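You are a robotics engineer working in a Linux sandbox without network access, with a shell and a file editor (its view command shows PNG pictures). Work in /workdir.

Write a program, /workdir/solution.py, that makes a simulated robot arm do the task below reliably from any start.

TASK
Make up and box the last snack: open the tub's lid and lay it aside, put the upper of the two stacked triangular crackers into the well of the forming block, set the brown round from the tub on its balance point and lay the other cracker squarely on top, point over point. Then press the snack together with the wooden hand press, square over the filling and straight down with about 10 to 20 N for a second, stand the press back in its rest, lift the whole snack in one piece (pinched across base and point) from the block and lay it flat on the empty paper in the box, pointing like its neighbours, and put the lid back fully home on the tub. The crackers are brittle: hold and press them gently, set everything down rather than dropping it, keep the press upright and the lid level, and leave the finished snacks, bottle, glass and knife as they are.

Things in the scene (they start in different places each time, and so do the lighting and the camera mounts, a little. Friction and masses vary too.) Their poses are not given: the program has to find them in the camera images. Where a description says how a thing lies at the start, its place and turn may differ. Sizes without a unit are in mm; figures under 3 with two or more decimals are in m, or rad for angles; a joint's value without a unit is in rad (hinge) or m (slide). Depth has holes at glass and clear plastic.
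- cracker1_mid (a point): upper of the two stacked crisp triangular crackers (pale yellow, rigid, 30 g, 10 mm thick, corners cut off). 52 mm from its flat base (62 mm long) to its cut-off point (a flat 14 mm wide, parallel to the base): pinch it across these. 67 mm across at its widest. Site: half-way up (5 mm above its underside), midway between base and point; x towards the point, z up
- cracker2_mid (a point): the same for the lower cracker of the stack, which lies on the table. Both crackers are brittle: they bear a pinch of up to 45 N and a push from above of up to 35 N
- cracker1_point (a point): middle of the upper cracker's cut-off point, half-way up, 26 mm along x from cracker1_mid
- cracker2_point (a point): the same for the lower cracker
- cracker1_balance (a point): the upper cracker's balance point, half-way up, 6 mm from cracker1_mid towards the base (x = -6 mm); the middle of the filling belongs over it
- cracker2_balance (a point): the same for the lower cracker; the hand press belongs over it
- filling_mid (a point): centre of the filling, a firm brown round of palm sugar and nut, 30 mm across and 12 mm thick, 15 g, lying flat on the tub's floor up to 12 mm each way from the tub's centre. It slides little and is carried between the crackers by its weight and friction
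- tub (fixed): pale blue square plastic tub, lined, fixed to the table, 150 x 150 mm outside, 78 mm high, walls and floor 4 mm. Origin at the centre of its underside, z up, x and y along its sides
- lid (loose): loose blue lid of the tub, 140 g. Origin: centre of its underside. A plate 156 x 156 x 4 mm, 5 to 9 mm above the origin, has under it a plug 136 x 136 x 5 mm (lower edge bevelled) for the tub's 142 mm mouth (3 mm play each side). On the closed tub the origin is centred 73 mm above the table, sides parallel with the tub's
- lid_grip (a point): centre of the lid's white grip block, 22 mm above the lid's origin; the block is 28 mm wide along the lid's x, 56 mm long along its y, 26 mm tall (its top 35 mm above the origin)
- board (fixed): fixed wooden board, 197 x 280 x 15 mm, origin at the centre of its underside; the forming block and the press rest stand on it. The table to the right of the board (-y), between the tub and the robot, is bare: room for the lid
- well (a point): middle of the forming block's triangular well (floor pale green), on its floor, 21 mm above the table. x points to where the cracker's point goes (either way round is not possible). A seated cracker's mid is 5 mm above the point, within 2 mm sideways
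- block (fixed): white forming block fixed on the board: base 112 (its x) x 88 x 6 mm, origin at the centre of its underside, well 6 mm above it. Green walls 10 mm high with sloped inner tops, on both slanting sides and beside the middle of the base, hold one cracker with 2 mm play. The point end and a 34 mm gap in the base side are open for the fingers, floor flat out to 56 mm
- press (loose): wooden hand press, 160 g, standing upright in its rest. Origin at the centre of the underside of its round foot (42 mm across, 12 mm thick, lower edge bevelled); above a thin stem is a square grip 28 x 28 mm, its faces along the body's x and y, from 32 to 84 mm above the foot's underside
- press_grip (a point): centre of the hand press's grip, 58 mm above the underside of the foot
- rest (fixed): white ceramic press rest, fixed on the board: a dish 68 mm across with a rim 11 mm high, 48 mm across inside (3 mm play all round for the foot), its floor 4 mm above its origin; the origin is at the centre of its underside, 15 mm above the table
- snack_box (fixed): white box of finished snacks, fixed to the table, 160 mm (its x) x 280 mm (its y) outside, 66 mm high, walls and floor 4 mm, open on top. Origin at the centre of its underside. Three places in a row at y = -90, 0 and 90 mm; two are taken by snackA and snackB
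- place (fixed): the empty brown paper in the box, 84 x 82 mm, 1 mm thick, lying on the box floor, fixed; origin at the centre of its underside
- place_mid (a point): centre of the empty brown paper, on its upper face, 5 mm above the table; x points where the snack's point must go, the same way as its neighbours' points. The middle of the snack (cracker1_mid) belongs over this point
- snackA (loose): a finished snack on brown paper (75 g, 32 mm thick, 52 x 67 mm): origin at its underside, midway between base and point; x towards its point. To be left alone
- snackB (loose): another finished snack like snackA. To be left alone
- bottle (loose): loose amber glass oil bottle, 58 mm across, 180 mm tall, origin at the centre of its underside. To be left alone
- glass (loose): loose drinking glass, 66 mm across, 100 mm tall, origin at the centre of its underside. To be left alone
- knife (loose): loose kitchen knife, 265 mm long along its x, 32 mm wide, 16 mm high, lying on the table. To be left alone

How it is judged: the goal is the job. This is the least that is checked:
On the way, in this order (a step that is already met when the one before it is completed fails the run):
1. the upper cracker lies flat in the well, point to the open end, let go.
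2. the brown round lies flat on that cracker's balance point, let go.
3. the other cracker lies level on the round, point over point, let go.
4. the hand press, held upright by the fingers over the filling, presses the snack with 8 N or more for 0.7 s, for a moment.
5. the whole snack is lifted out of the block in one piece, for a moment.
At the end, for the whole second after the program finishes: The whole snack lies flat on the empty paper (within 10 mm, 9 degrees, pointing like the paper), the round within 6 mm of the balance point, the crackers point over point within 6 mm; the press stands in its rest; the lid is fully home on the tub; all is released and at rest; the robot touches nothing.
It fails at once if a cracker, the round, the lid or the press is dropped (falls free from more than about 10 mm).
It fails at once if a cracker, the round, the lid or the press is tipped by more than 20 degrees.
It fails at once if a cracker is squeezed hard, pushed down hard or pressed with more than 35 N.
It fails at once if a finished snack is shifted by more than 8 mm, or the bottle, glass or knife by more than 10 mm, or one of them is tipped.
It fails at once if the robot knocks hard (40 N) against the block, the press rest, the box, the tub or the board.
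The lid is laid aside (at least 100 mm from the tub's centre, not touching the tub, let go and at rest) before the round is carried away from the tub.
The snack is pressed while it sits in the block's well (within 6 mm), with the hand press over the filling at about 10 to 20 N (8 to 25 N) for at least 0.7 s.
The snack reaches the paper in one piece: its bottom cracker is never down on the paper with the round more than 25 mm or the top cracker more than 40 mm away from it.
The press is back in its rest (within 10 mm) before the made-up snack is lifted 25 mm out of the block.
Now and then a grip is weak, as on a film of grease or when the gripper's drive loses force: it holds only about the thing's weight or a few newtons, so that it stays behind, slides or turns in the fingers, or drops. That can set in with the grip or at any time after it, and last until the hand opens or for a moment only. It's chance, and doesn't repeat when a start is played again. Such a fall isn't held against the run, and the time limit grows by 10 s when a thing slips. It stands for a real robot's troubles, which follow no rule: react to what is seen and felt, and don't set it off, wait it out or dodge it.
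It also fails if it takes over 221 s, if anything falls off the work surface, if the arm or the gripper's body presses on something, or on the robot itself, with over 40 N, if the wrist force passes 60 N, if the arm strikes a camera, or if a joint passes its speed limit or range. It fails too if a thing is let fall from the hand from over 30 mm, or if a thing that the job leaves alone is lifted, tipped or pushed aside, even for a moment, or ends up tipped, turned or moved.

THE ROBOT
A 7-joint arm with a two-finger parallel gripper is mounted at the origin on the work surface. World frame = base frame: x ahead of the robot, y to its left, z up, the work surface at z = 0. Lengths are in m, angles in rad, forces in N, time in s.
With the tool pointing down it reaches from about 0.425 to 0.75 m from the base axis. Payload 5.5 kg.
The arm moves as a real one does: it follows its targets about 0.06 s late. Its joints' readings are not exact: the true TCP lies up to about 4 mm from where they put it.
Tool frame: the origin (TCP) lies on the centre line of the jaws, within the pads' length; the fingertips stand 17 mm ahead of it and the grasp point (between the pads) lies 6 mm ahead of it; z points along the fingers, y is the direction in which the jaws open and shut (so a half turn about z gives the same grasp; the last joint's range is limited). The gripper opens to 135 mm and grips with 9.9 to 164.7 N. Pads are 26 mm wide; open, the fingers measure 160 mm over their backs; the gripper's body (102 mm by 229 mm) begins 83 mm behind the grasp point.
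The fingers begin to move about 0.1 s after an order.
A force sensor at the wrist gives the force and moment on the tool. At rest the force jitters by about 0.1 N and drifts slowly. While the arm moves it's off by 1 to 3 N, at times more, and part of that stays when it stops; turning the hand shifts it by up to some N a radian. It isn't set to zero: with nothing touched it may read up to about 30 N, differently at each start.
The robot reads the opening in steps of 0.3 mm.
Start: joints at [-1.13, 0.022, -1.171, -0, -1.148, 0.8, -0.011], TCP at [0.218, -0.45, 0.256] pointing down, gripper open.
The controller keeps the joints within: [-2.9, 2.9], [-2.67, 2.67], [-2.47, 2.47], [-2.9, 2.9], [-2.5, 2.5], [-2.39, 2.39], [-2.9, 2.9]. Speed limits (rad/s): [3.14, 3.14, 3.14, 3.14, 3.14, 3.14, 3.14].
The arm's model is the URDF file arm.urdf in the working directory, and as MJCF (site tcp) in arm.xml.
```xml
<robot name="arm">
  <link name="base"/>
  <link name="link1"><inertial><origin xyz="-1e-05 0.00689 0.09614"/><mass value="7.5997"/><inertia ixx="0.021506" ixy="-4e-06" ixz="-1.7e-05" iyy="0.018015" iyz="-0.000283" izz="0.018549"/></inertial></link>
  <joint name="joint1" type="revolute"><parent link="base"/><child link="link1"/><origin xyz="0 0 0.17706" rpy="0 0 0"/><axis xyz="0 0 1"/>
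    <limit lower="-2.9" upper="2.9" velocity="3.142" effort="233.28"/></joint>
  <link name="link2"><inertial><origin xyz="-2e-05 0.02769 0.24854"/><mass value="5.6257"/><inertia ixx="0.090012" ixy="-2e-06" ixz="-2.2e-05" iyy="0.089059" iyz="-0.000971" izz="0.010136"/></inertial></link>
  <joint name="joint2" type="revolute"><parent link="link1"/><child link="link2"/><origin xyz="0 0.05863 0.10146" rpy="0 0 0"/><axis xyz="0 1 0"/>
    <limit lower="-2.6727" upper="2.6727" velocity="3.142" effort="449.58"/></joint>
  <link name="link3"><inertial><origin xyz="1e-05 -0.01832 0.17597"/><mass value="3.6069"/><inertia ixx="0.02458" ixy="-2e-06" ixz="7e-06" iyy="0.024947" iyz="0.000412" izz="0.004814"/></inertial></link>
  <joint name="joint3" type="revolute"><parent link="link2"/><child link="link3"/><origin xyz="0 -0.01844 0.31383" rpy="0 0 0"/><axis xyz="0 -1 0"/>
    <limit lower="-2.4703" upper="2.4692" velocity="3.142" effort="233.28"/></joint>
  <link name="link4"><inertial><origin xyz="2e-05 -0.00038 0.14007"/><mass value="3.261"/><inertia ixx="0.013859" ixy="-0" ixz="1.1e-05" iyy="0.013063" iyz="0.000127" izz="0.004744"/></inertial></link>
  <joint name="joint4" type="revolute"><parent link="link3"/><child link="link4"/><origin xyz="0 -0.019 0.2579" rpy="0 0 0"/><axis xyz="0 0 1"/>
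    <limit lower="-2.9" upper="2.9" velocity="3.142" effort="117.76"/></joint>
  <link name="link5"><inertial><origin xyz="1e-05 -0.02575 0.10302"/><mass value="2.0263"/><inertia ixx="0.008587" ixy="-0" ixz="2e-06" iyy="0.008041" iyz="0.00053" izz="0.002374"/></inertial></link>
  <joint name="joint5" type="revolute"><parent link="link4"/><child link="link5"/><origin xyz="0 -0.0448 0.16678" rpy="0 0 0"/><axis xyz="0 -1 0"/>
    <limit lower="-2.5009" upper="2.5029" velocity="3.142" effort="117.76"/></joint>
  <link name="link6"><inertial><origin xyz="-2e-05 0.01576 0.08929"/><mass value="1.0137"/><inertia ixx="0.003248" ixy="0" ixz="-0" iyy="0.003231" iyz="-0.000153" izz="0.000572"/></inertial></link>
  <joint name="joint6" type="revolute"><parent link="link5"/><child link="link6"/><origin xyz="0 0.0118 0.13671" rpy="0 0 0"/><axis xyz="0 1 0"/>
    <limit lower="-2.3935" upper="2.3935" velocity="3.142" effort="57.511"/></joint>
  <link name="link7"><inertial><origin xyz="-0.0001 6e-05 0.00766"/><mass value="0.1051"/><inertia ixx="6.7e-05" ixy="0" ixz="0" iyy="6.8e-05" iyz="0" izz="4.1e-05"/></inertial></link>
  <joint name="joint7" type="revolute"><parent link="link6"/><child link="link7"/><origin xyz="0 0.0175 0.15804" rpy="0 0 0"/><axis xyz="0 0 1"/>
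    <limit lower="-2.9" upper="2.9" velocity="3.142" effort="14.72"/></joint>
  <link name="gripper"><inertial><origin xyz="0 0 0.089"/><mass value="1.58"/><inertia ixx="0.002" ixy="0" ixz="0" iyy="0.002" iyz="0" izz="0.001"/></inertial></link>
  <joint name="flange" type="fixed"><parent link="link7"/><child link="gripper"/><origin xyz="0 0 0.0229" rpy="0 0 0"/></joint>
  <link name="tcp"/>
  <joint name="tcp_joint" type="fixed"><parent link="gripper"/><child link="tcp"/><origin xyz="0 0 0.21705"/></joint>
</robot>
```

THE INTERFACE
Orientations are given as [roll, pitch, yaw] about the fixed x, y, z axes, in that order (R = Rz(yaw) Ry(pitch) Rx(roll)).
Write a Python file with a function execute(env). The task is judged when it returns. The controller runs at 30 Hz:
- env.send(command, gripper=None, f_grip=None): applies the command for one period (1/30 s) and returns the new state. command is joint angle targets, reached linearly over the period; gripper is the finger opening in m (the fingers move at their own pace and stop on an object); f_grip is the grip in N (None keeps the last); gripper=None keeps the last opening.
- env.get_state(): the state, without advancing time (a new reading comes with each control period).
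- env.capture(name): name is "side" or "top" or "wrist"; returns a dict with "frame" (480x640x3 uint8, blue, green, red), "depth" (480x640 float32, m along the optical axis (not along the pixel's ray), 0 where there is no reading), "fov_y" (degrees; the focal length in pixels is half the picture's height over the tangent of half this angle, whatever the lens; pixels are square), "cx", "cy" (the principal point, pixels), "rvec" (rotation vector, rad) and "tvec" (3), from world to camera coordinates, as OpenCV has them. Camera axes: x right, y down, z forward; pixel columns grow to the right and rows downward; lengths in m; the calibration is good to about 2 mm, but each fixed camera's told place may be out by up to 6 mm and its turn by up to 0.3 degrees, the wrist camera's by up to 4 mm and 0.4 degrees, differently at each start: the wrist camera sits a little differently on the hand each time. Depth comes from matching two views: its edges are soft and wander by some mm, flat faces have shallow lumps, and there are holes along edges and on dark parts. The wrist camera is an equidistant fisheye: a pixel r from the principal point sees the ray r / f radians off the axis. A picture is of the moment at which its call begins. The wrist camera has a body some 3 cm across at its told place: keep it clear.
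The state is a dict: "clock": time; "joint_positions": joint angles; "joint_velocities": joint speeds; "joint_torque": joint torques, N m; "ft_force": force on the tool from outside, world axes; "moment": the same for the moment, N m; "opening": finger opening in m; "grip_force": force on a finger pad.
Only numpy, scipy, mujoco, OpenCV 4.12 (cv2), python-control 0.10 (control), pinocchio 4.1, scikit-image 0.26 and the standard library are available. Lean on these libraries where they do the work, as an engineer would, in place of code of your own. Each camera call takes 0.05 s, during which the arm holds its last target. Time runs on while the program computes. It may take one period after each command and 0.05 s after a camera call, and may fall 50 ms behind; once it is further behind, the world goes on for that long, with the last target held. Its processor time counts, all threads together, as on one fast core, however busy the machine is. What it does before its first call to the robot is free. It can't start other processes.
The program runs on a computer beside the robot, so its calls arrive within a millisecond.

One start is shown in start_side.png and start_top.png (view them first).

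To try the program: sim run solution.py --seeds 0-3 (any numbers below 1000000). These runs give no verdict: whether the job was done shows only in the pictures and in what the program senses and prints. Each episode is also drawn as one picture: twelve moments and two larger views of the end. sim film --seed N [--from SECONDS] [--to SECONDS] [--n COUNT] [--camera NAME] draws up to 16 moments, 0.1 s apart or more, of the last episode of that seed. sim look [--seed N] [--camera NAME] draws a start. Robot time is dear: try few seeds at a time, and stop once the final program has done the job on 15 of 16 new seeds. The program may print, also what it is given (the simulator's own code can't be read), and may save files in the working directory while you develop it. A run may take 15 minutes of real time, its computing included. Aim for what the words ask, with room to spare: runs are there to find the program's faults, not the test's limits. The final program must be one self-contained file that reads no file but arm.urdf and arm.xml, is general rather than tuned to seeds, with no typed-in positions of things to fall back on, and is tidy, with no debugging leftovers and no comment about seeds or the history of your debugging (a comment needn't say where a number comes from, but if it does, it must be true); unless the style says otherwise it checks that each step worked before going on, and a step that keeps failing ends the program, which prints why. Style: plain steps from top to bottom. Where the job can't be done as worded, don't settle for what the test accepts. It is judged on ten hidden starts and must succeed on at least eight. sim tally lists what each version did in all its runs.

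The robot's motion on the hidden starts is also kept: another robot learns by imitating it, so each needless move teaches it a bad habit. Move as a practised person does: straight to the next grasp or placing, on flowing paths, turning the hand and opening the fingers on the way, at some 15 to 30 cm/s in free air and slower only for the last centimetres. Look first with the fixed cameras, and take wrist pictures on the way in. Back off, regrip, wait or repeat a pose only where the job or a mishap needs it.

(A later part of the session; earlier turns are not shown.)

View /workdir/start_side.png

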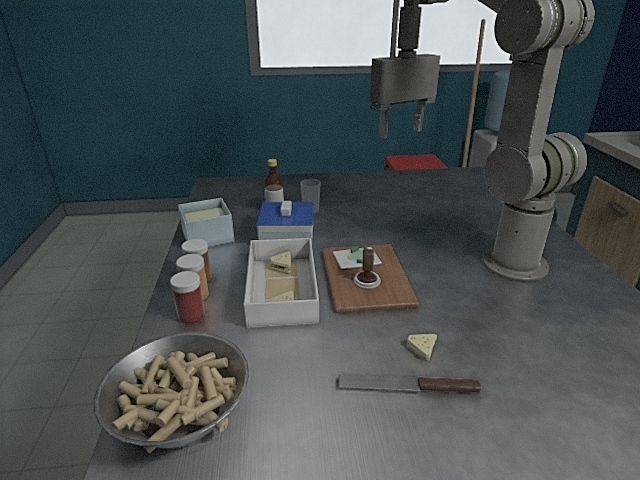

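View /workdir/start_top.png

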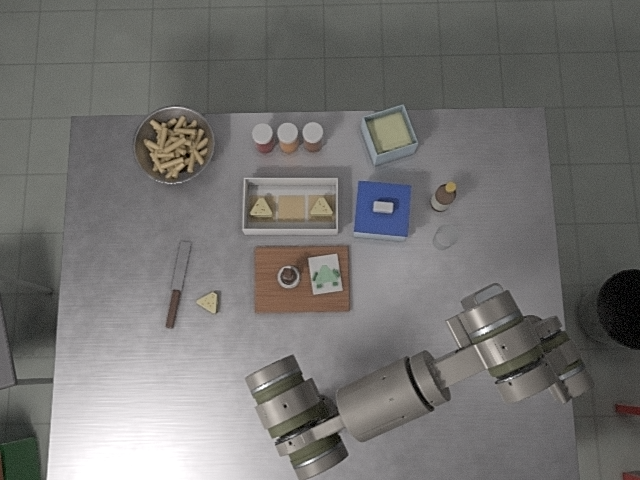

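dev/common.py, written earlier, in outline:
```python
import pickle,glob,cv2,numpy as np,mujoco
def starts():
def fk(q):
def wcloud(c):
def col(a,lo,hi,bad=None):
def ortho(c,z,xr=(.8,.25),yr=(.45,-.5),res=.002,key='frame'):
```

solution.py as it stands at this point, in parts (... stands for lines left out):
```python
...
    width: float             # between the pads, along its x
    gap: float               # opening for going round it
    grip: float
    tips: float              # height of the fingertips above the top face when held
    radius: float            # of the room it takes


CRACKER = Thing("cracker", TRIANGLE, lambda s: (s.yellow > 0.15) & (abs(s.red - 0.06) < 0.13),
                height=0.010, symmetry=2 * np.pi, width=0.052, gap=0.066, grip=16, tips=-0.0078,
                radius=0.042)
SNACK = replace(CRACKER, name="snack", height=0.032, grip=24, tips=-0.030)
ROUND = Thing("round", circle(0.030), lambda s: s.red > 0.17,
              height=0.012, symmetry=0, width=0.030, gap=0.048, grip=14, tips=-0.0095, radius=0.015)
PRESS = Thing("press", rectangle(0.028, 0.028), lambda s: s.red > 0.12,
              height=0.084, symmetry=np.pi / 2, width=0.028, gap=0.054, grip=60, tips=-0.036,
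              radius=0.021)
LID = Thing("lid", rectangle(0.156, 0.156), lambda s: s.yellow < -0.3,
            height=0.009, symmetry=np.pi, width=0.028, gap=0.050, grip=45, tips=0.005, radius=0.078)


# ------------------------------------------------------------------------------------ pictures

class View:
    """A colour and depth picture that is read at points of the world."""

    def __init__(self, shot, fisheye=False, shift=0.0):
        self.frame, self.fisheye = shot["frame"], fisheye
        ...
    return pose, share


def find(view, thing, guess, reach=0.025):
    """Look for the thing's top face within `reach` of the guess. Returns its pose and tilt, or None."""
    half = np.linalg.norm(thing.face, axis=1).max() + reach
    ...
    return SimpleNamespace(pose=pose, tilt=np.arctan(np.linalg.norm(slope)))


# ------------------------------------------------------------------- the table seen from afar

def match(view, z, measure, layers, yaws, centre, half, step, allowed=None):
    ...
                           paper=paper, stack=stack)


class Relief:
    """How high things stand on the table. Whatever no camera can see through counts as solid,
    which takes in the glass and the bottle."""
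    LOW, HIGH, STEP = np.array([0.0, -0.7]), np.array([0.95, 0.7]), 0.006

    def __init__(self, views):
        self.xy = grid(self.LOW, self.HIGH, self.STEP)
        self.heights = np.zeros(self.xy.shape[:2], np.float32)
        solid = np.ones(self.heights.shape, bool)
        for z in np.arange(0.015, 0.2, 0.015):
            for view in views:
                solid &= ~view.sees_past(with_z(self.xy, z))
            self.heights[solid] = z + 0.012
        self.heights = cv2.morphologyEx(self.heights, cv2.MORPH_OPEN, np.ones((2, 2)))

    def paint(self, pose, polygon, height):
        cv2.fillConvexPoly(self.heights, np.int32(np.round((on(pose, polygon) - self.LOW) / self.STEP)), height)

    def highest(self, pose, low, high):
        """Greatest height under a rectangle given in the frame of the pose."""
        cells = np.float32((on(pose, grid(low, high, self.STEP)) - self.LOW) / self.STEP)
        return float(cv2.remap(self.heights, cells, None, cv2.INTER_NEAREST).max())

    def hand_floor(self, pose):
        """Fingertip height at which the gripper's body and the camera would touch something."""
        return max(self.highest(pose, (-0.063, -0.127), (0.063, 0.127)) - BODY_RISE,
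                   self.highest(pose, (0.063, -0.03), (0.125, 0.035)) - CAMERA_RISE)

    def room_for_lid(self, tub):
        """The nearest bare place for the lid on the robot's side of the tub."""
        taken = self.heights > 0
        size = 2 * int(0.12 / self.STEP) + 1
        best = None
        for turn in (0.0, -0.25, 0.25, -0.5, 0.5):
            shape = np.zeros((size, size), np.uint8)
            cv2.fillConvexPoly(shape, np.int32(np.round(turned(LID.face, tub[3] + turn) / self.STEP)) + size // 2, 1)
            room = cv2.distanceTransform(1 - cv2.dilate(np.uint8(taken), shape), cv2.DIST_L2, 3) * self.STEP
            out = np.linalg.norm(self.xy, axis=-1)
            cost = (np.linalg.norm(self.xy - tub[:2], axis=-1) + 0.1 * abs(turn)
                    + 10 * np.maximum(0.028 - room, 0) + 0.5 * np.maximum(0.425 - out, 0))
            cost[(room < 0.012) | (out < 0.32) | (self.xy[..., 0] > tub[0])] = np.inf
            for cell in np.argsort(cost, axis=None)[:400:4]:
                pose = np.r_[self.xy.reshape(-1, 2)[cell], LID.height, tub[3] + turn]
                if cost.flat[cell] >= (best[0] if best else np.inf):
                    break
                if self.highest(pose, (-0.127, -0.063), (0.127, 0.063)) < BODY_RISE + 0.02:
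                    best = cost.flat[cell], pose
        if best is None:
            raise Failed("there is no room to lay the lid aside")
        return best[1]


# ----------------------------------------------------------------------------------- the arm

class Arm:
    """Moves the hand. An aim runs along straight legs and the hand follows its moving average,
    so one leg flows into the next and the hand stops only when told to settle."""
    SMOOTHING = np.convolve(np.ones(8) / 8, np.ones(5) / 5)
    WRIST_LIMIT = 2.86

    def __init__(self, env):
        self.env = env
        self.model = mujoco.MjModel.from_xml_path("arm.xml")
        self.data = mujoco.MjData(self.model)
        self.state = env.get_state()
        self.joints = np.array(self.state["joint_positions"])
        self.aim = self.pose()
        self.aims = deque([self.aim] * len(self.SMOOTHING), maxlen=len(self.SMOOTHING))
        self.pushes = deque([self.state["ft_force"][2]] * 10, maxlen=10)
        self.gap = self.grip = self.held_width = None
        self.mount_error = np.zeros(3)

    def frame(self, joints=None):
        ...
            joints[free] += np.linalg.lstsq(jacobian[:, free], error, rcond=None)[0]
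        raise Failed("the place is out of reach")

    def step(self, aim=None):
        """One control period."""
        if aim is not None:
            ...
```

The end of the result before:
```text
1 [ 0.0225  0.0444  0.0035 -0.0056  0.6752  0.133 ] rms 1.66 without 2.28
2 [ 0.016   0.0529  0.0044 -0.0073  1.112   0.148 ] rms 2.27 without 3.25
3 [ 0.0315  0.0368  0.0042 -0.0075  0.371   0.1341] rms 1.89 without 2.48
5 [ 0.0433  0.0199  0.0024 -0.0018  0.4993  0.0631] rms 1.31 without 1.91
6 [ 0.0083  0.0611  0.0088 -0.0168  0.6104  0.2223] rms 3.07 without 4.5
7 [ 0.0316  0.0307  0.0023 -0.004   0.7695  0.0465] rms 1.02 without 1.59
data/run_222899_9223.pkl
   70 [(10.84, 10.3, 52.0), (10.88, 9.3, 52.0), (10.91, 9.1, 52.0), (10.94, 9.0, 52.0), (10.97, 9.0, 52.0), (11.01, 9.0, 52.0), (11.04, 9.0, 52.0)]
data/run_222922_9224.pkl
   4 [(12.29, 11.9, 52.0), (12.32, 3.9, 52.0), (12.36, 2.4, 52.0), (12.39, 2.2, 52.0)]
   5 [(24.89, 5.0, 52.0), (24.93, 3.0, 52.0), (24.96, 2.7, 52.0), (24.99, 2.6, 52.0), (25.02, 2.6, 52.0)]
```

```bash
cd /workdir; cat > dev/pj.py <<'E'
import sys
from common import *
steps,caps=pickle.load(open(sys.argv[1],'rb'));a,b=float(sys.argv[2]),float(sys.argv[3])
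t=np.array([s[3]['clock'] for s in steps]);qc=np.array([s[0] for s in steps]);qm=np.array([s[3]['joint_positions'] for s in steps]);tq=np.array([s[3]['joint_torque'] for s in steps])
rows=[]
for j in(0,1,2,4,5):
    im=np.full((260,1800,3),255,'u1');m=(t>a)&(t<b);x=(t[m]-a)/(b-a)*1800
    e=np.interp(t-.06,t,qc[:,j])-qm[:,j];v=np.gradient(qc[:,j],t)
    cv2.line(im,(0,130),(1800,130),(200,200,200))
    for y,c in((e[m]*1e4,(0,0,255)),(v[m]*200,(255,0,0))): cv2.polylines(im,[np.int32(np.c_[x,130-y])],False,c,1)
    rows.append(im)
cv2.imwrite('pics/a.png',np.vstack(rows))
E
python dev/pj.py data/run_222922_9224.pkl 26 42
```

View /workdir/pics/a.png

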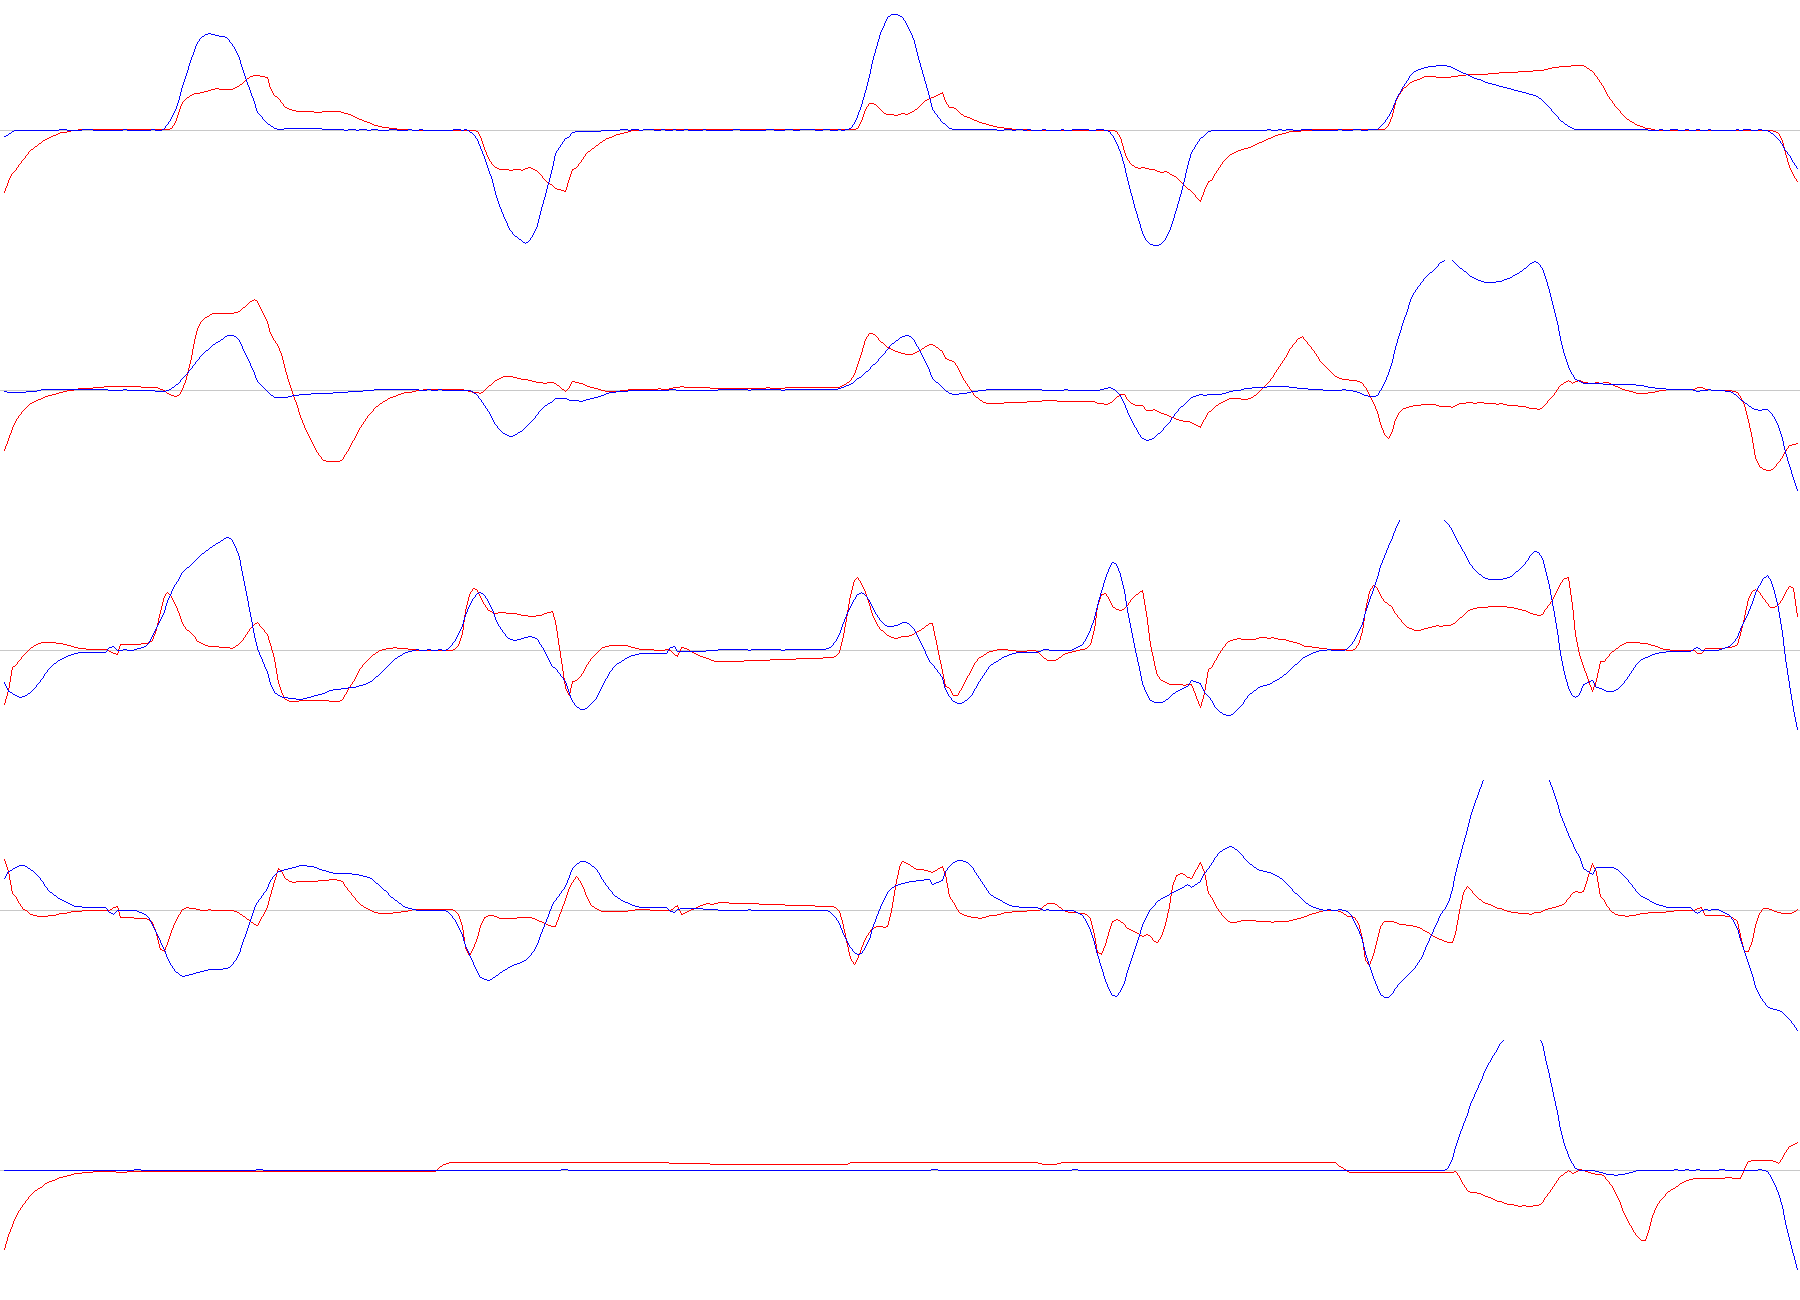

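```bash
cd /workdir; python - <<'E'
s=open('solution.py').read()

# things
a=s.index('    tips: float ');b=s.index('# ------------------------------------------------------------------------------------ pictures')
s=s[:a]+'''    tips: float              # height of the fingertips above the top face when held
    slack: float             # how far it can slide down before it leaves the fingers
    radius: float            # of the room it takes
    knob: float = 0.0        # height of a grip standing on the top face


CRACKER = Thing("cracker", TRIANGLE, lambda s: (s.yellow > 0.15) & (abs(s.red - 0.06) < 0.13),
                height=0.010, symmetry=2 * np.pi, width=0.052, gap=0.066, grip=18,
                tips=-0.008, slack=0.008, radius=0.042)
SNACK = replace(CRACKER, name="snack", height=0.032, grip=26, tips=-0.0302)
ROUND = Thing("round", circle(0.030), lambda s: s.red > 0.17,
              height=0.012, symmetry=0, width=0.030, gap=0.048, grip=14,
              tips=-0.010, slack=0.010, radius=0.015)
PRESS = Thing("press", rectangle(0.028, 0.028), lambda s: s.red > 0.12,
              height=0.084, symmetry=np.pi / 2, width=0.028, gap=0.054, grip=60,
              tips=-0.036, slack=0.036, radius=0.021)
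LID = Thing("lid", rectangle(0.156, 0.156), lambda s: s.yellow < -0.3,
            height=0.009, symmetry=np.pi, width=0.028, gap=0.050, grip=45,
            tips=0.003, slack=0.023, radius=0.078, knob=0.026)


'''+s[b:]

a=s.index('def find(view');b=s.index('# ------------------------------------------------------------------- the table')
s=s[:a]+'''def find_all(view, thing, guess, reach, rise):
    """Top faces like the thing's, within `reach` sideways and `rise` in height of the guess, the
    nearest first. Each has a pose and a tilt."""
    size = np.linalg.norm(thing.face, axis=1).max()
    area = cv2.contourArea(np.float32(thing.face))
    step = 0.002 if thing is LID else 0.001 if reach < 0.05 else 0.0015
    sample = view.sample(with_z(grid(guess[:2] - size - reach, guess[:2] + size + reach, step), guess[2]))
    known = np.float32(np.isfinite(sample.z))
    smooth = (cv2.GaussianBlur(np.float32(np.nan_to_num(sample.z)), (0, 0), 1.2)
              / (cv2.GaussianBlur(known, (0, 0), 1.2) + 1e-6))
    coloured = thing.colour(sample) & (known > 0) & (abs(smooth - guess[2]) < rise)
    flat = np.uint8(coloured & (np.hypot(*np.gradient(smooth, step)) < 0.7))
    count, labels, stats, _ = cv2.connectedComponentsWithStats(
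        cv2.morphologyEx(flat, cv2.MORPH_OPEN, np.ones((3, 3))), connectivity=4)
    found = []
    for label in range(1, count):
        if not 0.25 < stats[label, cv2.CC_STAT_AREA] * step ** 2 / area < 2:
            continue
        face = np.uint8(labels == label)
        core = sample.xyz[cv2.erode(face, np.ones((3, 3))) > 0]
        middle = core.mean(axis=0)
        slope = np.linalg.lstsq(core[:, :2] - middle[:2], core[:, 2] - middle[2], rcond=None)[0]
        points = sample.xyz[coloured & (cv2.dilate(face, np.ones((7, 7))) > 0)]
        points = points[abs(points[:, 2] - middle[2] - (points[:, :2] - middle[:2]) @ slope) < 0.002, :2]
        if len(points) < 20:
            continue
        hull = cv2.convexHull(np.float32(points * 1e3))
        pose = face_pose(view, thing, hull, np.r_[middle, guess[3]])
        spread = np.linalg.norm(hull[:, 0] / 1e3 - pose[:2], axis=1).max()
        if 0.55 < cv2.contourArea(hull) / 1e6 / area < 1.4 and spread < size + 0.007:
            pose[2] = middle[2] + (pose[:2] - middle[:2]) @ slope
            found.append(SimpleNamespace(pose=pose, tilt=np.arctan(np.linalg.norm(slope))))
    return sorted(found, key=lambda seen: np.linalg.norm(seen.pose[:3] - guess[:3]))


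def face_pose(view, thing, hull, rough):
    """Place and turn of a top face from its convex hull (in mm), sharpened on the colour edges."""
    moments = cv2.moments(hull)
    pose = np.r_[np.array([moments["m10"], moments["m01"]]) / (moments["m00"] + 1e-9) / 1e3, rough[2:]]
    corners = hull[:, 0] / 1e3 - pose[:2]
    if thing.face is TRIANGLE:
        # The third moment points at the three corners; the point is the one cut off shortest.
        ways = (np.arctan2(3 * moments["mu21"] - moments["mu03"], moments["mu30"] - 3 * moments["mu12"])
                + 2 * np.pi * np.arange(3)) / 3
        pose[3] = wrap(ways[(corners @ [np.cos(ways), np.sin(ways)]).max(axis=0).argmin()])
        pose[:2] = on(pose, -BALANCE)
        return fit_edges(view, [TRIANGLE], pose, 0.002)[0]
    if thing.symmetry:
        pose[3] += wrap(np.radians(cv2.minAreaRect(hull)[2]) - pose[3], np.pi / 2)
    if thing is LID:
        # The hand may hide the far part of the plate, so measure from the edges nearer the camera.
        towards = np.sign(turned(view.origin[:2] - pose[:2], -pose[3]))
        nearest = (turned(corners, -pose[3]) * towards).max(axis=0)
        pose[:2] = on(pose, towards * (nearest - LID.radius))
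        pose = fit_edges(view, [LID.face], pose, 0.006, lambda s: -s.yellow, side=0.004)[0]
        ends = np.array([[[0.022, 0], [-0.022, 0]], [[0, 0.022], [0, -0.022]]])
        along_x, along_y = view.sample(with_z(on(pose, ends), pose[2] + LID.knob), blur=0.1).yellow.mean(axis=1)
        pose[3] += np.pi / 2 * (along_x > along_y + 0.2)
    return pose


def find(view, thing, guess, reach=0.025):
    return next(iter(find_all(view, thing, guess, reach, rise=max(0.02, thing.slack + 0.01))), None)


def is_whole(view, snack):
    """Whether the lower cracker shows under the upper one, on the sides that face the camera."""
    points, normals = edge_points([TRIANGLE], spacing=0.003)
    towards = view.origin[:2] - on(snack, points)
    facing = np.sum(towards * turned(normals, snack[3]), axis=1)
    flank = on(snack, (points - 0.001 * normals)[facing > 0.8 * facing.max()])
    level = snack[2] - SNACK.height + 0.006
    seen = view.sample(with_z(flank[None], level)).z
    return np.mean(seen > level - 0.004) > 0.5


'''+s[b:]

a=s.index('class Relief:');b=s.index('# ----------------------------------------------------------------------------------- the arm')
s=s[:a]+'''class Relief:
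    """How high things stand on the table. Whatever no camera can see through counts as solid,
    which takes in the glass and the bottle."""
    LOW, HIGH, STEP = np.array([0.0, -0.7]), np.array([0.95, 0.7]), 0.006
    BODY = rectangle(0.126, 0.253)                       # seen from above, with room to spare
    CAMERA = rectangle(0.06, 0.06) + [0.093, 0.005]

    def __init__(self, views, scene):
        self.xy = grid(self.LOW, self.HIGH, self.STEP)
        self.fixed = np.zeros(self.xy.shape[:2], np.float32)
        solid = np.ones(self.fixed.shape, bool)
        for z in np.arange(0.015, 0.2, 0.015):
            for view in views:
                solid &= ~view.sees_past(with_z(self.xy, z))
            self.fixed[solid] = z + 0.012
        self.fixed = cv2.morphologyEx(self.fixed, cv2.MORPH_OPEN, np.ones((2, 2)))
        self.fixed[self._cover(on(scene.box, rectangle(0.17, 0.29)))] = BOX_TOP
        self.fixed[self._cover(on(scene.board, rectangle(0.205, 0.29)))] = BLOCK_TOP + CRACKER.height
        self.fixed[self._cover(on(scene.lid, rectangle(0.165, 0.165)))] = TUB_TOP
        self.heights, self.loose = self.fixed, {}
        self.note(LID, scene.lid)
        self.note(PRESS, scene.press)

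    def _cover(self, points):
        """The cells within the convex hull of the points."""
        corners = cv2.convexHull(np.int32(np.round((points - self.LOW) / self.STEP)))
        return cv2.fillConvexPoly(np.zeros(self.fixed.shape, np.uint8), corners, 1) > 0

    def note(self, thing, pose):
        """Record where a loose thing stands now (None: in the hand)."""
        self.loose.pop(thing.name, None)
        if pose is not None:
            cover = self._cover(on(pose, rectangle(2 * thing.radius, 2 * thing.radius)))
            self.loose[thing.name] = cover * (pose[2] + thing.knob)
        self.heights = np.max([self.fixed, *self.loose.values()], axis=0)

    def highest(self, points):
        return self.heights[self._cover(points)].max(initial=0)

    def hand_floor(self, hand):
        """Fingertip height at which the gripper's body or the camera would touch something."""
        return max(self.highest(on(hand, self.BODY)) - BODY_RISE, self.highest(on(hand, self.CAMERA)) - CAMERA_RISE)

    def room_for_lid(self, tub):
        """A bare place for the lid: near the tub, on the robot's side, and with a low way there."""
        distance = np.linalg.norm(self.xy - tub[:2], axis=-1)
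        out = np.linalg.norm(self.xy, axis=-1)
        middle = int(0.12 / self.STEP)
        options = []
        for turn in (0.0, -0.3, 0.3):
            corners = np.int32(np.round(turned(LID.face, tub[3] + turn) / self.STEP)) + middle
            shape = cv2.fillConvexPoly(np.zeros((2 * middle + 1,) * 2, np.uint8), corners, 1)
            free = 1 - cv2.dilate(np.uint8(self.heights > 0), shape)
            room = cv2.distanceTransform(free, cv2.DIST_L2, 3) * self.STEP
            cost = distance + 0.1 * abs(turn) + 10 * np.maximum(0.03 - room, 0) + 0.5 * np.maximum(0.425 - out, 0)
            usable = np.flatnonzero((room >= 0.015) & (out > 0.33) & (self.xy[..., 0] < tub[0]))
            for cell in usable[np.argsort(cost.flat[usable])[:400:5]]:
                pose = np.r_[self.xy.reshape(-1, 2)[cell], LID.height, tub[3] + turn]
                if self.hand_floor(pose + [0, 0, 0, np.pi / 2]) < pose[2] + LID.tips + 0.01:
                    way = self.highest(np.vstack([on(end, rectangle(0.18, 0.18)) for end in (tub, pose)]))
                    options.append((cost.flat[cell] + 1.5 * way, pose))
        if not options:
            raise Failed("there is no room to lay the lid aside")
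        return min(options, key=lambda option: option[0])[1]


'''+s[b:]

a=s.index('    def step(self');s=s[:a]+'''    def target(self):
        return self.SMOOTHING @ np.array(self.aims)

    def step(self, aim=None):
        """One control period. Raises a Mishap when the held thing leaves the fingers."""
        if aim is not None:
            self.aim = aim
        self.aims.append(self.aim)
        self.joints = self._solve(self.target())
        self._send(np.clip(self.joints, -self.WRIST_LIMIT, self.WRIST_LIMIT))

    def _send(self, joints):
        pinch = self.state["grip_force"]
        self.state = self.env.send(joints, self.gap, self.grip)
        self.pushes.append(self.state["ft_force"][2])
        if self.held_width:
            self.grip_wavered |= abs(self.state["grip_force"] - pinch) > 0.2 * self.grip
            if self.state["opening"] < self.held_width - 0.006:
                self.held_width = None
                raise Mishap("it slipped out of the fingers")

    def hold(self, periods=1):
        """Stay exactly where the joints are, so that a force already there neither grows nor goes."""
        joints = np.array(self.state["joint_positions"])
        self.aim = self.pose()
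        self.aims.extend([self.aim] * len(self.aims))
        for _ in range(periods):
            self._send(joints)

    def leg(self, pose, speed):
        time = max(np.linalg.norm(pose[:3] - self.aim[:3]) / speed, abs(pose[3] - self.aim[3]) / TURN_SPEED)
        return np.linspace(self.aim, pose, max(1, round(time / PERIOD)) + 1)[1:]

    def go(self, pose, speed):
        for aim in self.leg(pose, speed):
            self.step(aim)

    def settle(self):
        self.feel([self.aim] * len(self.aims), np.inf)

    def feel(self, aims, force):
        """Follow the aims, but stop if the upward force jumps by more than `force`."""
        for aim in aims:
            self.step(aim)
            self.untouched = np.median(list(self.pushes)[:7])
            if self.pushes[-1] - self.untouched > force:
                self.hold()
                return True
        return False

    def lower(self, pose, early=0.0):
        """Go down to the pose until something is touched, which may come `early` above it."""
        def down_to(above, speed):
            return self.leg(at_height(pose, min(pose[2] + above, self.aim[2])), speed)

        aims = [*down_to(early + 0.012, NEAR_SPEED)]
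        aims += [*np.linspace(aims[-1], raised(pose, early + 0.002), 7)[1:]]
        for aim in aims:
            if self.feel([aim], 7):
                return
            if self.grip_wavered:
                if self.feel(down_to(0.002, 2 * TOUCH_SPEED), 4):
                    return
                break
        if not self.feel(down_to(-0.004, TOUCH_SPEED), 3):
            self.hold()

    def close(self, thing):
        self.gap, self.grip = thing.width - 0.018, thing.grip
        openings = deque(maxlen=3)
        for count in range(45):
            self.step()
            openings.append(self.state["opening"])
            if count > 5 and np.ptp(openings) < 0.0005:
                break
        if not -0.004 < openings[-1] - thing.width < 0.006:
            raise Mishap(f"the fingers closed to {openings[-1] * 1e3:.0f} mm")
        self.held_width = openings[-1]

    def open(self, gap):
        self.gap, self.held_width = gap, None
        for _ in range(30):
            if self.state["opening"] > gap - 0.004:
                break
            self.step()

    def look(self):
        self.grip_wavered = False
        return View(self.env.capture("wrist"), fisheye=True, shift=self.frame()[1] @ self.mount_error)


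# ---------------------------------------------------------------------- picking and placing

class Robot:
    """Finds, carries and sets down things, and checks the outcome."""

    def __init__(self, env):
        self.arm = arm = Arm(env)
        top, side, wrist = View(env.capture("top")), View(env.capture("side")), arm.look()
        arm.mount_error = wrist_mount_error(wrist, *arm.frame(), arm.state["opening"])
        self.scene = survey(top, side)
        self.relief = Relief([top, side, wrist], self.scene)
        self.bias = np.zeros(4)      # from the top camera's places to the wrist camera's
        self.held = None             # the thing in the hand
        self.in_hand = None          # its pose in the hand's frame
        self.leave = 0.0             # how far to rise straight up before going anywhere
        self.first_seen = {}         # by name, the pose each thing was first taken from

    def say(self, text):
        print(f"{self.arm.state['clock']:5.1f} s  {text}")

    def learn_bias(self, from_top, from_wrist):
        self.bias[:2] = from_wrist[:2] - from_top[:2]

    def rise(self):
        """Start upwards gently: the joints do not all break loose at once."""
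        if self.leave:
            self.arm.go(raised(self.arm.aim, 0.004), 0.02)
            self.arm.go(raised(self.arm.aim, self.leave - 0.004), NEAR_SPEED)
            self.leave = 0.0

    def travel(self, goal, gap=None):
        """Go to the goal on a string drawn taut over whatever stands between."""
        arm, held = self.arm, self.held
        self.rise()
        size = held.radius if held else 0.015
        fingers = max(arm.state["opening"], gap or 0) / 2 + 0.013
        outline = rectangle(2 * size + 0.024, 2 * max(size, fingers) + 0.024)
        clearance = held.height + held.tips + max(0.022, held.slack + 0.004) if held else 0.022
        path = np.linspace(arm.aim, goal, int(apart(arm.aim, goal) / 0.012) + 2)
        needed = [max(self.relief.highest(on(p, outline)) + clearance, self.relief.hand_floor(p) + 0.01)
                  for p in path]
        path[:, 2] = np.maximum(needed, path[:, 2])
        speed = NEAR_SPEED if held is PRESS else FREE_SPEED
        if path[0, 2] > arm.aim[2] + 0.002:
            arm.go(path[0], min(speed, 0.21))
        arm.gap = gap or arm.gap
        i = 0
        while i < len(path) - 1:
            climbs = (path[i + 1:, 2] - path[i, 2]) / np.arange(1, len(path) - i)
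            i += 1 + np.flatnonzero(climbs > climbs.max() - 1e-6)[-1]
            arm.go(path[i], speed)
        if path[-1, 2] > goal[2] + 0.002:
            arm.go(goal, NEAR_SPEED)

    def come_in(self, hand, above, gap=None):
        """Travel to above the hand's pose and take a wrist picture on the way down."""
        self.travel(raised(hand, above + 0.018), gap)
        self.arm.go(raised(hand, above), LOOK_SPEED)
        return self.arm.look()

    def grasp_for(self, thing, pose, goal):
        """The hand's pose for gripping, turned as little as the wrist and the neighbours allow."""
        spacing = min(thing.symmetry, np.pi) or np.pi / 12
        turn = wrap(goal[3] - pose[3], thing.symmetry) if thing.symmetry > np.pi / 2 else 0
        options = []
        for yaw in (pose[3] + np.pi / 2) % spacing + np.arange(-spacing, 2.5 * np.pi, spacing):
            hand = np.r_[pose[:2], pose[2] + thing.tips, yaw]
            if self.arm.can_turn_to(hand):
                crowded = max(self.relief.hand_floor(hand) - hand[2], 0)
                roundabout = not self.arm.can_turn_to(np.r_[goal[:3], yaw + turn])
                options.append((abs(yaw - self.arm.aim[3]) + 30 * crowded + 5 * roundabout, hand))
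        return min(options, key=lambda option: option[0])[1]

    def note_in_hand(self, pose):
        hand = self.arm.pose()
        self.in_hand = np.r_[turned(pose[:2] - hand[:2], -hand[3]), pose[2:] - hand[2:]]

    def held_pose(self):
        hand = self.arm.pose()
        return np.r_[on(hand, self.in_hand[:2]), hand[2:] + self.in_hand[2:]]

    def hand_for(self, goal):
        """The hand's pose that puts the held thing at the goal."""
        now, symmetry = self.arm.aim[3], self.held.symmetry
        if symmetry > np.pi / 2:
            yaws = now + wrap(goal[3] - self.in_hand[3] - now, symmetry) + symmetry * np.array([0, -1, 1])
        else:
            yaws = now + np.array([0, -0.4, 0.4, -0.8, 0.8])
        for yaw in yaws:
            hand = np.r_[goal[:2] - turned(self.in_hand[:2], yaw), goal[2] - self.in_hand[2], yaw]
            if self.arm.can_turn_to(hand):
                return hand
        raise Failed(f"the wrist cannot turn the {self.held.name} far enough")

    def pick(self, thing, guess, goal):
        """Take the thing from about the guessed pose."""
        arm = self.arm
        summit = thing.knob - thing.tips         # of the thing above the fingertips when held
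        seen = find(self.come_in(self.grasp_for(thing, guess, goal), summit + 0.04, thing.gap), thing, guess)
        if seen is None:
            raise Mishap("it is not where it was expected")
        self.first_seen.setdefault(thing.name, seen.pose)
        hand = self.grasp_for(thing, seen.pose, goal)
        arm.go(raised(hand, summit + 0.01), NEAR_SPEED)
        self.leave = summit + 0.022
        touched = (arm.feel(arm.leg(raised(hand, 0.01), LOOK_SPEED + summit), 8)
                   or arm.feel([*arm.leg(hand, LAST_SPEED), *[hand] * 9], 6))
        if touched:
            if arm.pose()[2] > hand[2] + thing.slack - 0.003:
                raise Mishap("a finger came down on something")
            arm.go(raised(arm.aim, 0.001), LAST_SPEED)
        arm.close(thing)
        self.held = thing
        self.note_in_hand(seen.pose)
        self.in_hand[1] = 0
        self.relief.note(thing, None)
        self.say(f"DBG pick {thing.name} guess {guess.round(4)} seen {seen.pose.round(4)} tilt {seen.tilt:.3f} err {(arm.pose()-hand).round(4)} w {arm.held_width:.4f} {touched}")

    def bring(self, goal, refine=None):
        """Carry the held thing to the goal and lower it until it touches. On the way in, a picture
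        shows how it sits in the fingers and, through `refine`, where exactly the goal is."""
        arm, thing = self.arm, self.held
        for _ in range(3):
            view = self.come_in(self.hand_for(goal), max(0.03, thing.slack + 0.004))
            expected = self.held_pose()
            seen = find(view, thing, expected)
            if seen:
                self.note_in_hand(seen.pose)
                if thing is SNACK and not is_whole(view, seen.pose):
                    raise Mishap("its lower cracker is gone")
            old = goal
            goal = refine(view) if refine else goal
            hand = self.hand_for(goal)
            askew = np.sin(seen.tilt) * thing.radius if seen else 0.015
            arm.lower(hand, early=askew if askew > 0.002 else 0)
            self.leave = thing.knob - thing.tips + 0.022
            self.say(f"DBG bring {thing.name} inhand {seen and (seen.pose-expected).round(4)} tilt {seen and round(seen.tilt,3)} goal change {(goal-old).round(4)} err {(self.arm.pose()-hand).round(4)}")
            if arm.pose()[2] < hand[2] + askew + 0.003:
                break
            self.say(f"the {thing.name} touched too soon")
            self.leave = 0.015
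        return goal

    def let_go(self, goal):
        """Open the fingers and return what a picture shows of the thing."""
        thing, self.held = self.held, None
        self.leave = thing.knob - thing.tips + 0.022
        self.arm.open(thing.gap)
        view = self.arm.look()
        seen = find(view, thing, goal)
        if seen is None:
            raise Mishap("it is not to be seen where it was set down")
        self.relief.note(thing, seen.pose)
        self.say(f"DBG placed {thing.name} {(seen.pose-goal).round(4)} tilt {seen.tilt:.3f}")
        return seen

    def survey_for(self, things, near, others):
        """Look from above for things that got away. Returns, for each kind, the poses found near
        that place, leaving out the known `others`."""
        arm = self.arm
        arm.open(max(arm.gap, arm.state["opening"] + 0.012))
        self.held, self.leave = None, 0.0
        arm.go(at_height(arm.aim, max(arm.aim[2], 0.13)), NEAR_SPEED)
        for height, reach, aside in ((0.15, 0.12, 0), (0.24, 0.25, 0.06), (0.24, 0.25, -0.12)):
            xy = near[:2] - turned([0.03 + aside, 0], arm.aim[3])
            xy *= np.clip(np.hypot(*xy), 0.35, 0.64) / np.hypot(*xy)
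            bearing = np.arctan2(xy[1], xy[0])
            self.travel(np.r_[xy, height, np.clip(arm.aim[3], bearing + 0.35, bearing + 5.9)], gap=0.11)
            arm.settle()
            view = arm.look()
            found = [[seen.pose for seen in find_all(view, thing, at_height(near, thing.height + 0.035), reach, 0.06)
                      if all(np.linalg.norm(seen.pose[:3] - other[:3]) > radius for other, radius in others)]
                     for thing in things]
            if all(found):
                return found
        raise Failed(f"the {things[[bool(f) for f in found].index(False)].name} got away and does not lie flat anywhere in sight")

    def search(self, thing, near, others=()):
        pose = self.survey_for([thing], near, others)[0][0]
        self.relief.note(thing, pose)
        return pose

    def move(self, thing, guess, goal, within, refine=None, others=()):
        """Move a thing to the goal, see that it lies there flat and `within` (m, rad) of it, and
        return its pose. After a mishap it is looked for and taken again."""
        for _ in range(TRIES):
            try:
                if self.held is None:
                    self.pick(thing, guess, goal)
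                goal = self.bring(goal, refine)
                seen = self.let_go(goal)
            except Mishap as mishap:
                self.say(f"the {thing.name}: {mishap}")
                if thing is SNACK:
                    raise
                guess = self.search(thing, self.held_pose() if self.held else np.r_[self.arm.aim[:3], guess[3]], others)
                continue
            turn = wrap(seen.pose[3] - goal[3], thing.symmetry) if thing.symmetry > np.pi / 2 else 0
            if (apart(seen.pose, goal) < within[0] and abs(turn) < within[1]
                    and abs(seen.pose[2] - goal[2]) < 0.003 and seen.tilt < 0.08):
                return seen.pose
            self.say(f"the {thing.name} does not lie right")
            guess = seen.pose
        raise Failed(f"the {thing.name} could not be put in its place in {TRIES} tries")

    def push(self):
        """Push straight down with 10 to 20 N for a second. The joints stick and slip, so the force
        comes in steps: feed down until it is enough, then hold still."""
        arm = self.arm
        lowest, lasted = arm.aim[2] - 0.005, 0.0
        while lasted < 1.05:
            force = np.mean(list(arm.pushes)[-2:]) - arm.untouched
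            if force < (9.5 if lasted else 11):
                lasted = 0.0
                if arm.aim[2] < lowest:
                    raise Mishap("it slides in the fingers")
                arm.step(raised(arm.aim, -0.003 * PERIOD))
            elif force > 23:
                lasted = 0.0
                arm.step(raised(arm.aim, 0.003 * PERIOD))
            else:
                arm.hold(3)
                lasted += 3 * PERIOD
        return force


# ----------------------------------------------------------------------------------- the job

def open_tub(robot):
    """Returns the lid's pose on the closed tub, and where it lies now."""
    scene = robot.scene
    lid = robot.move(LID, scene.lid, robot.relief.room_for_lid(scene.lid), within=(0.012, 0.2))
    home = robot.first_seen[LID.name]
    robot.learn_bias(scene.lid, home)
    robot.say("the lid is laid aside")
    return home, lid


def seat_cracker(robot, cracker, others):
    scene = robot.scene

    def seat(view=None):
        block = scene.block + robot.bias
        if view:
            fitted, share = fit_edges(view, [BLOCK], block, 0.009, lambda s: -s.red, side=0.006)
            print('DBG block share', round(share, 2))
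            if share > 0.25:
                block = fitted
                robot.learn_bias(scene.block, block)
        return raised(block, CRACKER.height)

    base = robot.move(CRACKER, cracker, seat(), within=(0.004, 0.15), refine=seat, others=others)
    robot.say("the first cracker is in the well")
    return base


def add_filling(robot, filling, base):
    balance = np.r_[on(base, BALANCE), base[2] + ROUND.height, base[3]]
    press = at_height(robot.scene.press + robot.bias, 0.065)
    filling = robot.move(ROUND, filling, balance, within=(0.003, np.inf), others=[(press, 0.05)])
    robot.say("the round is on its balance point")
    return filling


def add_top(robot, cracker, base, filling):
    goal = at_height(base, filling[2] + CRACKER.height)
    snack = robot.move(CRACKER, cracker, goal, within=(0.003, 0.08), others=[(base, 0.007)])
    robot.say("the second cracker is on top")
    return snack


def press_snack(robot, snack, filling):
    over = np.r_[filling[:2], snack[2] + PRESS.height, snack[3]]
    press = robot.scene.press + robot.bias
    for _ in range(TRIES):
        try:
            robot.pick(PRESS, press, over)
            robot.bring(over)
            robot.say(f"pressed with {robot.push():.0f} N")
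            break
        except Mishap as mishap:
            robot.say(f"the press: {mishap}")
            press = robot.search(PRESS, robot.arm.pose())
    else:
        raise Failed(f"the snack could not be pressed in {TRIES} tries")
    robot.move(PRESS, over, robot.first_seen[PRESS.name], within=(0.005, np.inf))
    robot.say("the press is back in its rest")


def box_snack(robot, snack):
    def paper(view=None):
        pose = robot.scene.paper + robot.bias
        if view:
            fitted, share = fit_edges(view, [PAPER], pose, 0.006, lambda s: s.yellow)
            print('DBG paper share', round(share, 2))
            pose = fitted if share > 0.15 else pose
        return raised(pose, SNACK.height)

    robot.move(SNACK, snack, paper(), within=(0.006, 0.1), refine=paper)
    robot.say("the snack is in the box")


def close_tub(robot, lid, home):
    robot.move(LID, lid, home, within=(0.005, 0.06))
    robot.say("the lid is home")


def make_snack(robot):
    home, lid = open_tub(robot)
    upper = robot.scene.stack + robot.bias
    base = seat_cracker(robot, upper, others=[(raised(upper, -CRACKER.height), 0.007)])
    filling = add_filling(robot, at_height(home, TUB_FLOOR + ROUND.height), base)
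    snack = add_top(robot, raised(robot.first_seen[CRACKER.name], -CRACKER.height), base, filling)
    press_snack(robot, snack, filling)
    box_snack(robot, snack)
    close_tub(robot, lid, home)


def execute(env):
    try:
        robot = Robot(env)
        make_snack(robot)
        robot.rise()
        robot.arm.settle()
    except (Failed, Mishap) as reason:
        print(f"Stopped: {reason}.")
'''
s=s.replace('''        self.gap = self.grip = self.held_width = None
''','''        self.untouched = 0.0             # upward force reading just before the last touch
        self.gap = self.grip = self.held_width = None
        self.grip_wavered = False        # since the last picture
''')
open('solution.py','w').write(s)
E
sed -i 's/rel=S.Relief(\[top,side,wr\]).*;t2=/rel=S.Relief([top,side,wr],sc);t2=/' dev/t1.py; python dev/t1.py
cat > dev/t3.py <<'E'
import sys,time;sys.path.insert(0,'/workdir')
from common import *
import solution as S
steps,caps=pickle.load(open('data/run_222922_9224.pkl','rb'))
n,s,c=caps[2];p,R=fk(s['joint_positions']);e=S.wrist_mount_error(S.View(c,True),p+.017*R[:,2],R,.135)
T=[S.LID]*3+[S.CRACKER]*3+[S.ROUND]*3+[S.CRACKER]*3+[S.PRESS]*4+[S.SNACK]*3+[S.LID]*3
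for (n,s,c),th in zip(caps[3:],T):
    p,R=fk(s['joint_positions']);t0=time.process_time();v=S.View(c,True,R@e);tip=p+.017*R[:,2]
    r=S.find_all(v,th,np.r_[tip[:2],tip[2]-th.tips-.02,0],.025,.06);dt=time.process_time()-t0
    print(th.name,round(s['clock'],1),[(x.pose-np.r_[tip,0],round(x.tilt,3)) for x in r],round(dt,3),th.face is S.TRIANGLE and S.is_whole(v,r[0].pose))
E
python dev/t3.py
```

```text
[-0.9 -0.7  2.9] 46.0 [ 0.384  -0.25    0.009  -0.0731] 0.458 [0.69 0.12 0.07]
[ 2.2 -0.9  0.8] 15.0 [ 0.33   -0.364   0.009   0.1135] 0.491 [0.63 0.09 0.07]
[ 1.8 -1.3  1.9] -29.0 [ 0.456  -0.544   0.009   0.0525] 0.71 [0.62 0.1  0.07]
[1.5 2.8 1.4] -27.0 [ 0.36   -0.412   0.009   0.1908] 0.547 [0.62 0.09 0.07]
[-1.  -0.5 -2.5] 11.0 [ 0.414 -0.25   0.009 -0.156] 0.484 [0.64 0.09 0.07]
[-3.1 -1.4 -1.2] 11.0 [ 0.378 -0.25   0.009 -0.178] 0.453 [0.65 0.08 0.07]
[-0.4 -2.1  1.6] 15.0 [ 0.438  -0.244   0.009   0.1936] 0.501 [0.63 0.09 0.06]
[0.6 1.3 1.6] -9.0 [ 0.414  -0.274   0.009  -0.0902] 0.496 [0.64 0.09 0.06]
[-0.7 -1.6  4. ] 25.0 [ 0.384  -0.322   0.009  -0.0127] 0.501 [0.63 0.09 0.07]
[-0.3  0.4  1.9] 11.0 [ 0.306  -0.274   0.009  -0.1772] 0.411 [0.62 0.08 0.07]
[ 2.1  2.3 -0.8] 29.0 [ 0.342  -0.31    0.009   0.1789] 0.462 [0.63 0.09 0.07]
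[ 2.5 -1.6 -0.4] 11.0 [ 0.288  -0.31    0.009   0.0092] 0.423 [0.62 0.1  0.07]
[-0.5 -2.5  2.3] -15.0 [ 0.354  -0.298   0.009   0.0245] 0.463 [0.61 0.09 0.07]
[-2.1  0.4  3.5] -15.0 [ 0.336  -0.298   0.009   0.1531] 0.449 [0.63 0.09 0.07]
[ 1.1 -1.2  1.7] 1.0 [ 0.396  -0.274   0.009  -0.0323] 0.482 [0.63 0.09 0.1 ]
[-0.6  3.6  3.3] 16.0 [ 0.39   -0.298   0.009   0.1896] 0.491 [0.51 0.07 0.05]
lid 2.3 [] 0.007 False
lid 5.4 [(array([ 0.0003, -0.    , -0.0047,  0.0518]), np.float64(0.009))] 0.022 False
lid 6.9 [(array([ 0.0001,  0.    , -0.0047,  0.0447]), np.float64(0.009))] 0.019 False
cracker 9.8 [(array([ 0.0024,  0.0131, -0.0557, -0.4794]), np.float64(0.001))] 0.015 True
cracker 13.0 [(array([ 0.0004, -0.    ,  0.0047, -0.1847]), np.float64(0.028))] 0.016 False
cracker 14.2 [(array([ 0.0001, -0.0001,  0.0046, -0.2027]), np.float64(0.001))] 0.019 True
round 16.1 [(array([-0.0007,  0.0026, -0.0646,  0.    ]), np.float64(0.013))] 0.004 False
round 19.2 [(array([0.0008, 0.0007, 0.0095, 0.    ]), np.float64(0.028))] 0.004 False
round 20.7 [(array([0.0004, 0.0005, 0.0107, 0.    ]), np.float64(0.009))] 0.004 False
cracker 22.7 [(array([-0.0028,  0.0072, -0.0561, -0.4677]), np.float64(0.001))] 0.017 True
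cracker 26.0 [(array([ 0.0006,  0.0002,  0.0042, -0.1911]), np.float64(0.026))] 0.014 False
cracker 27.2 [(array([ 0.0002,  0.0006,  0.0042, -0.2118]), np.float64(0.002))] 0.017 True
press 28.3 [] 0.004 False
press 30.9 [(array([ 0.0005,  0.0006,  0.0359, -0.4508]), np.float64(0.055))] 0.004 False
press 34.3 [(array([ 0.0007,  0.0007,  0.0358, -0.4662]), np.float64(0.058))] 0.004 False
press 35.5 [(array([ 0.0004,  0.0003,  0.0364, -0.5392]), np.float64(0.055))] 0.005 False
Traceback (most recent call last):
  File "/workdir/dev/t3.py", line 10, in <module>
    print(th.name,round(s['clock'],1),[(x.pose-np.r_[tip,0],round(x.tilt,3)) for x in r],round(dt,3),th.face is S.TRIANGLE and S.is_whole(v,r[0].pose))
                                                                                                                                            ~^^^
IndexError: list index out of range
```

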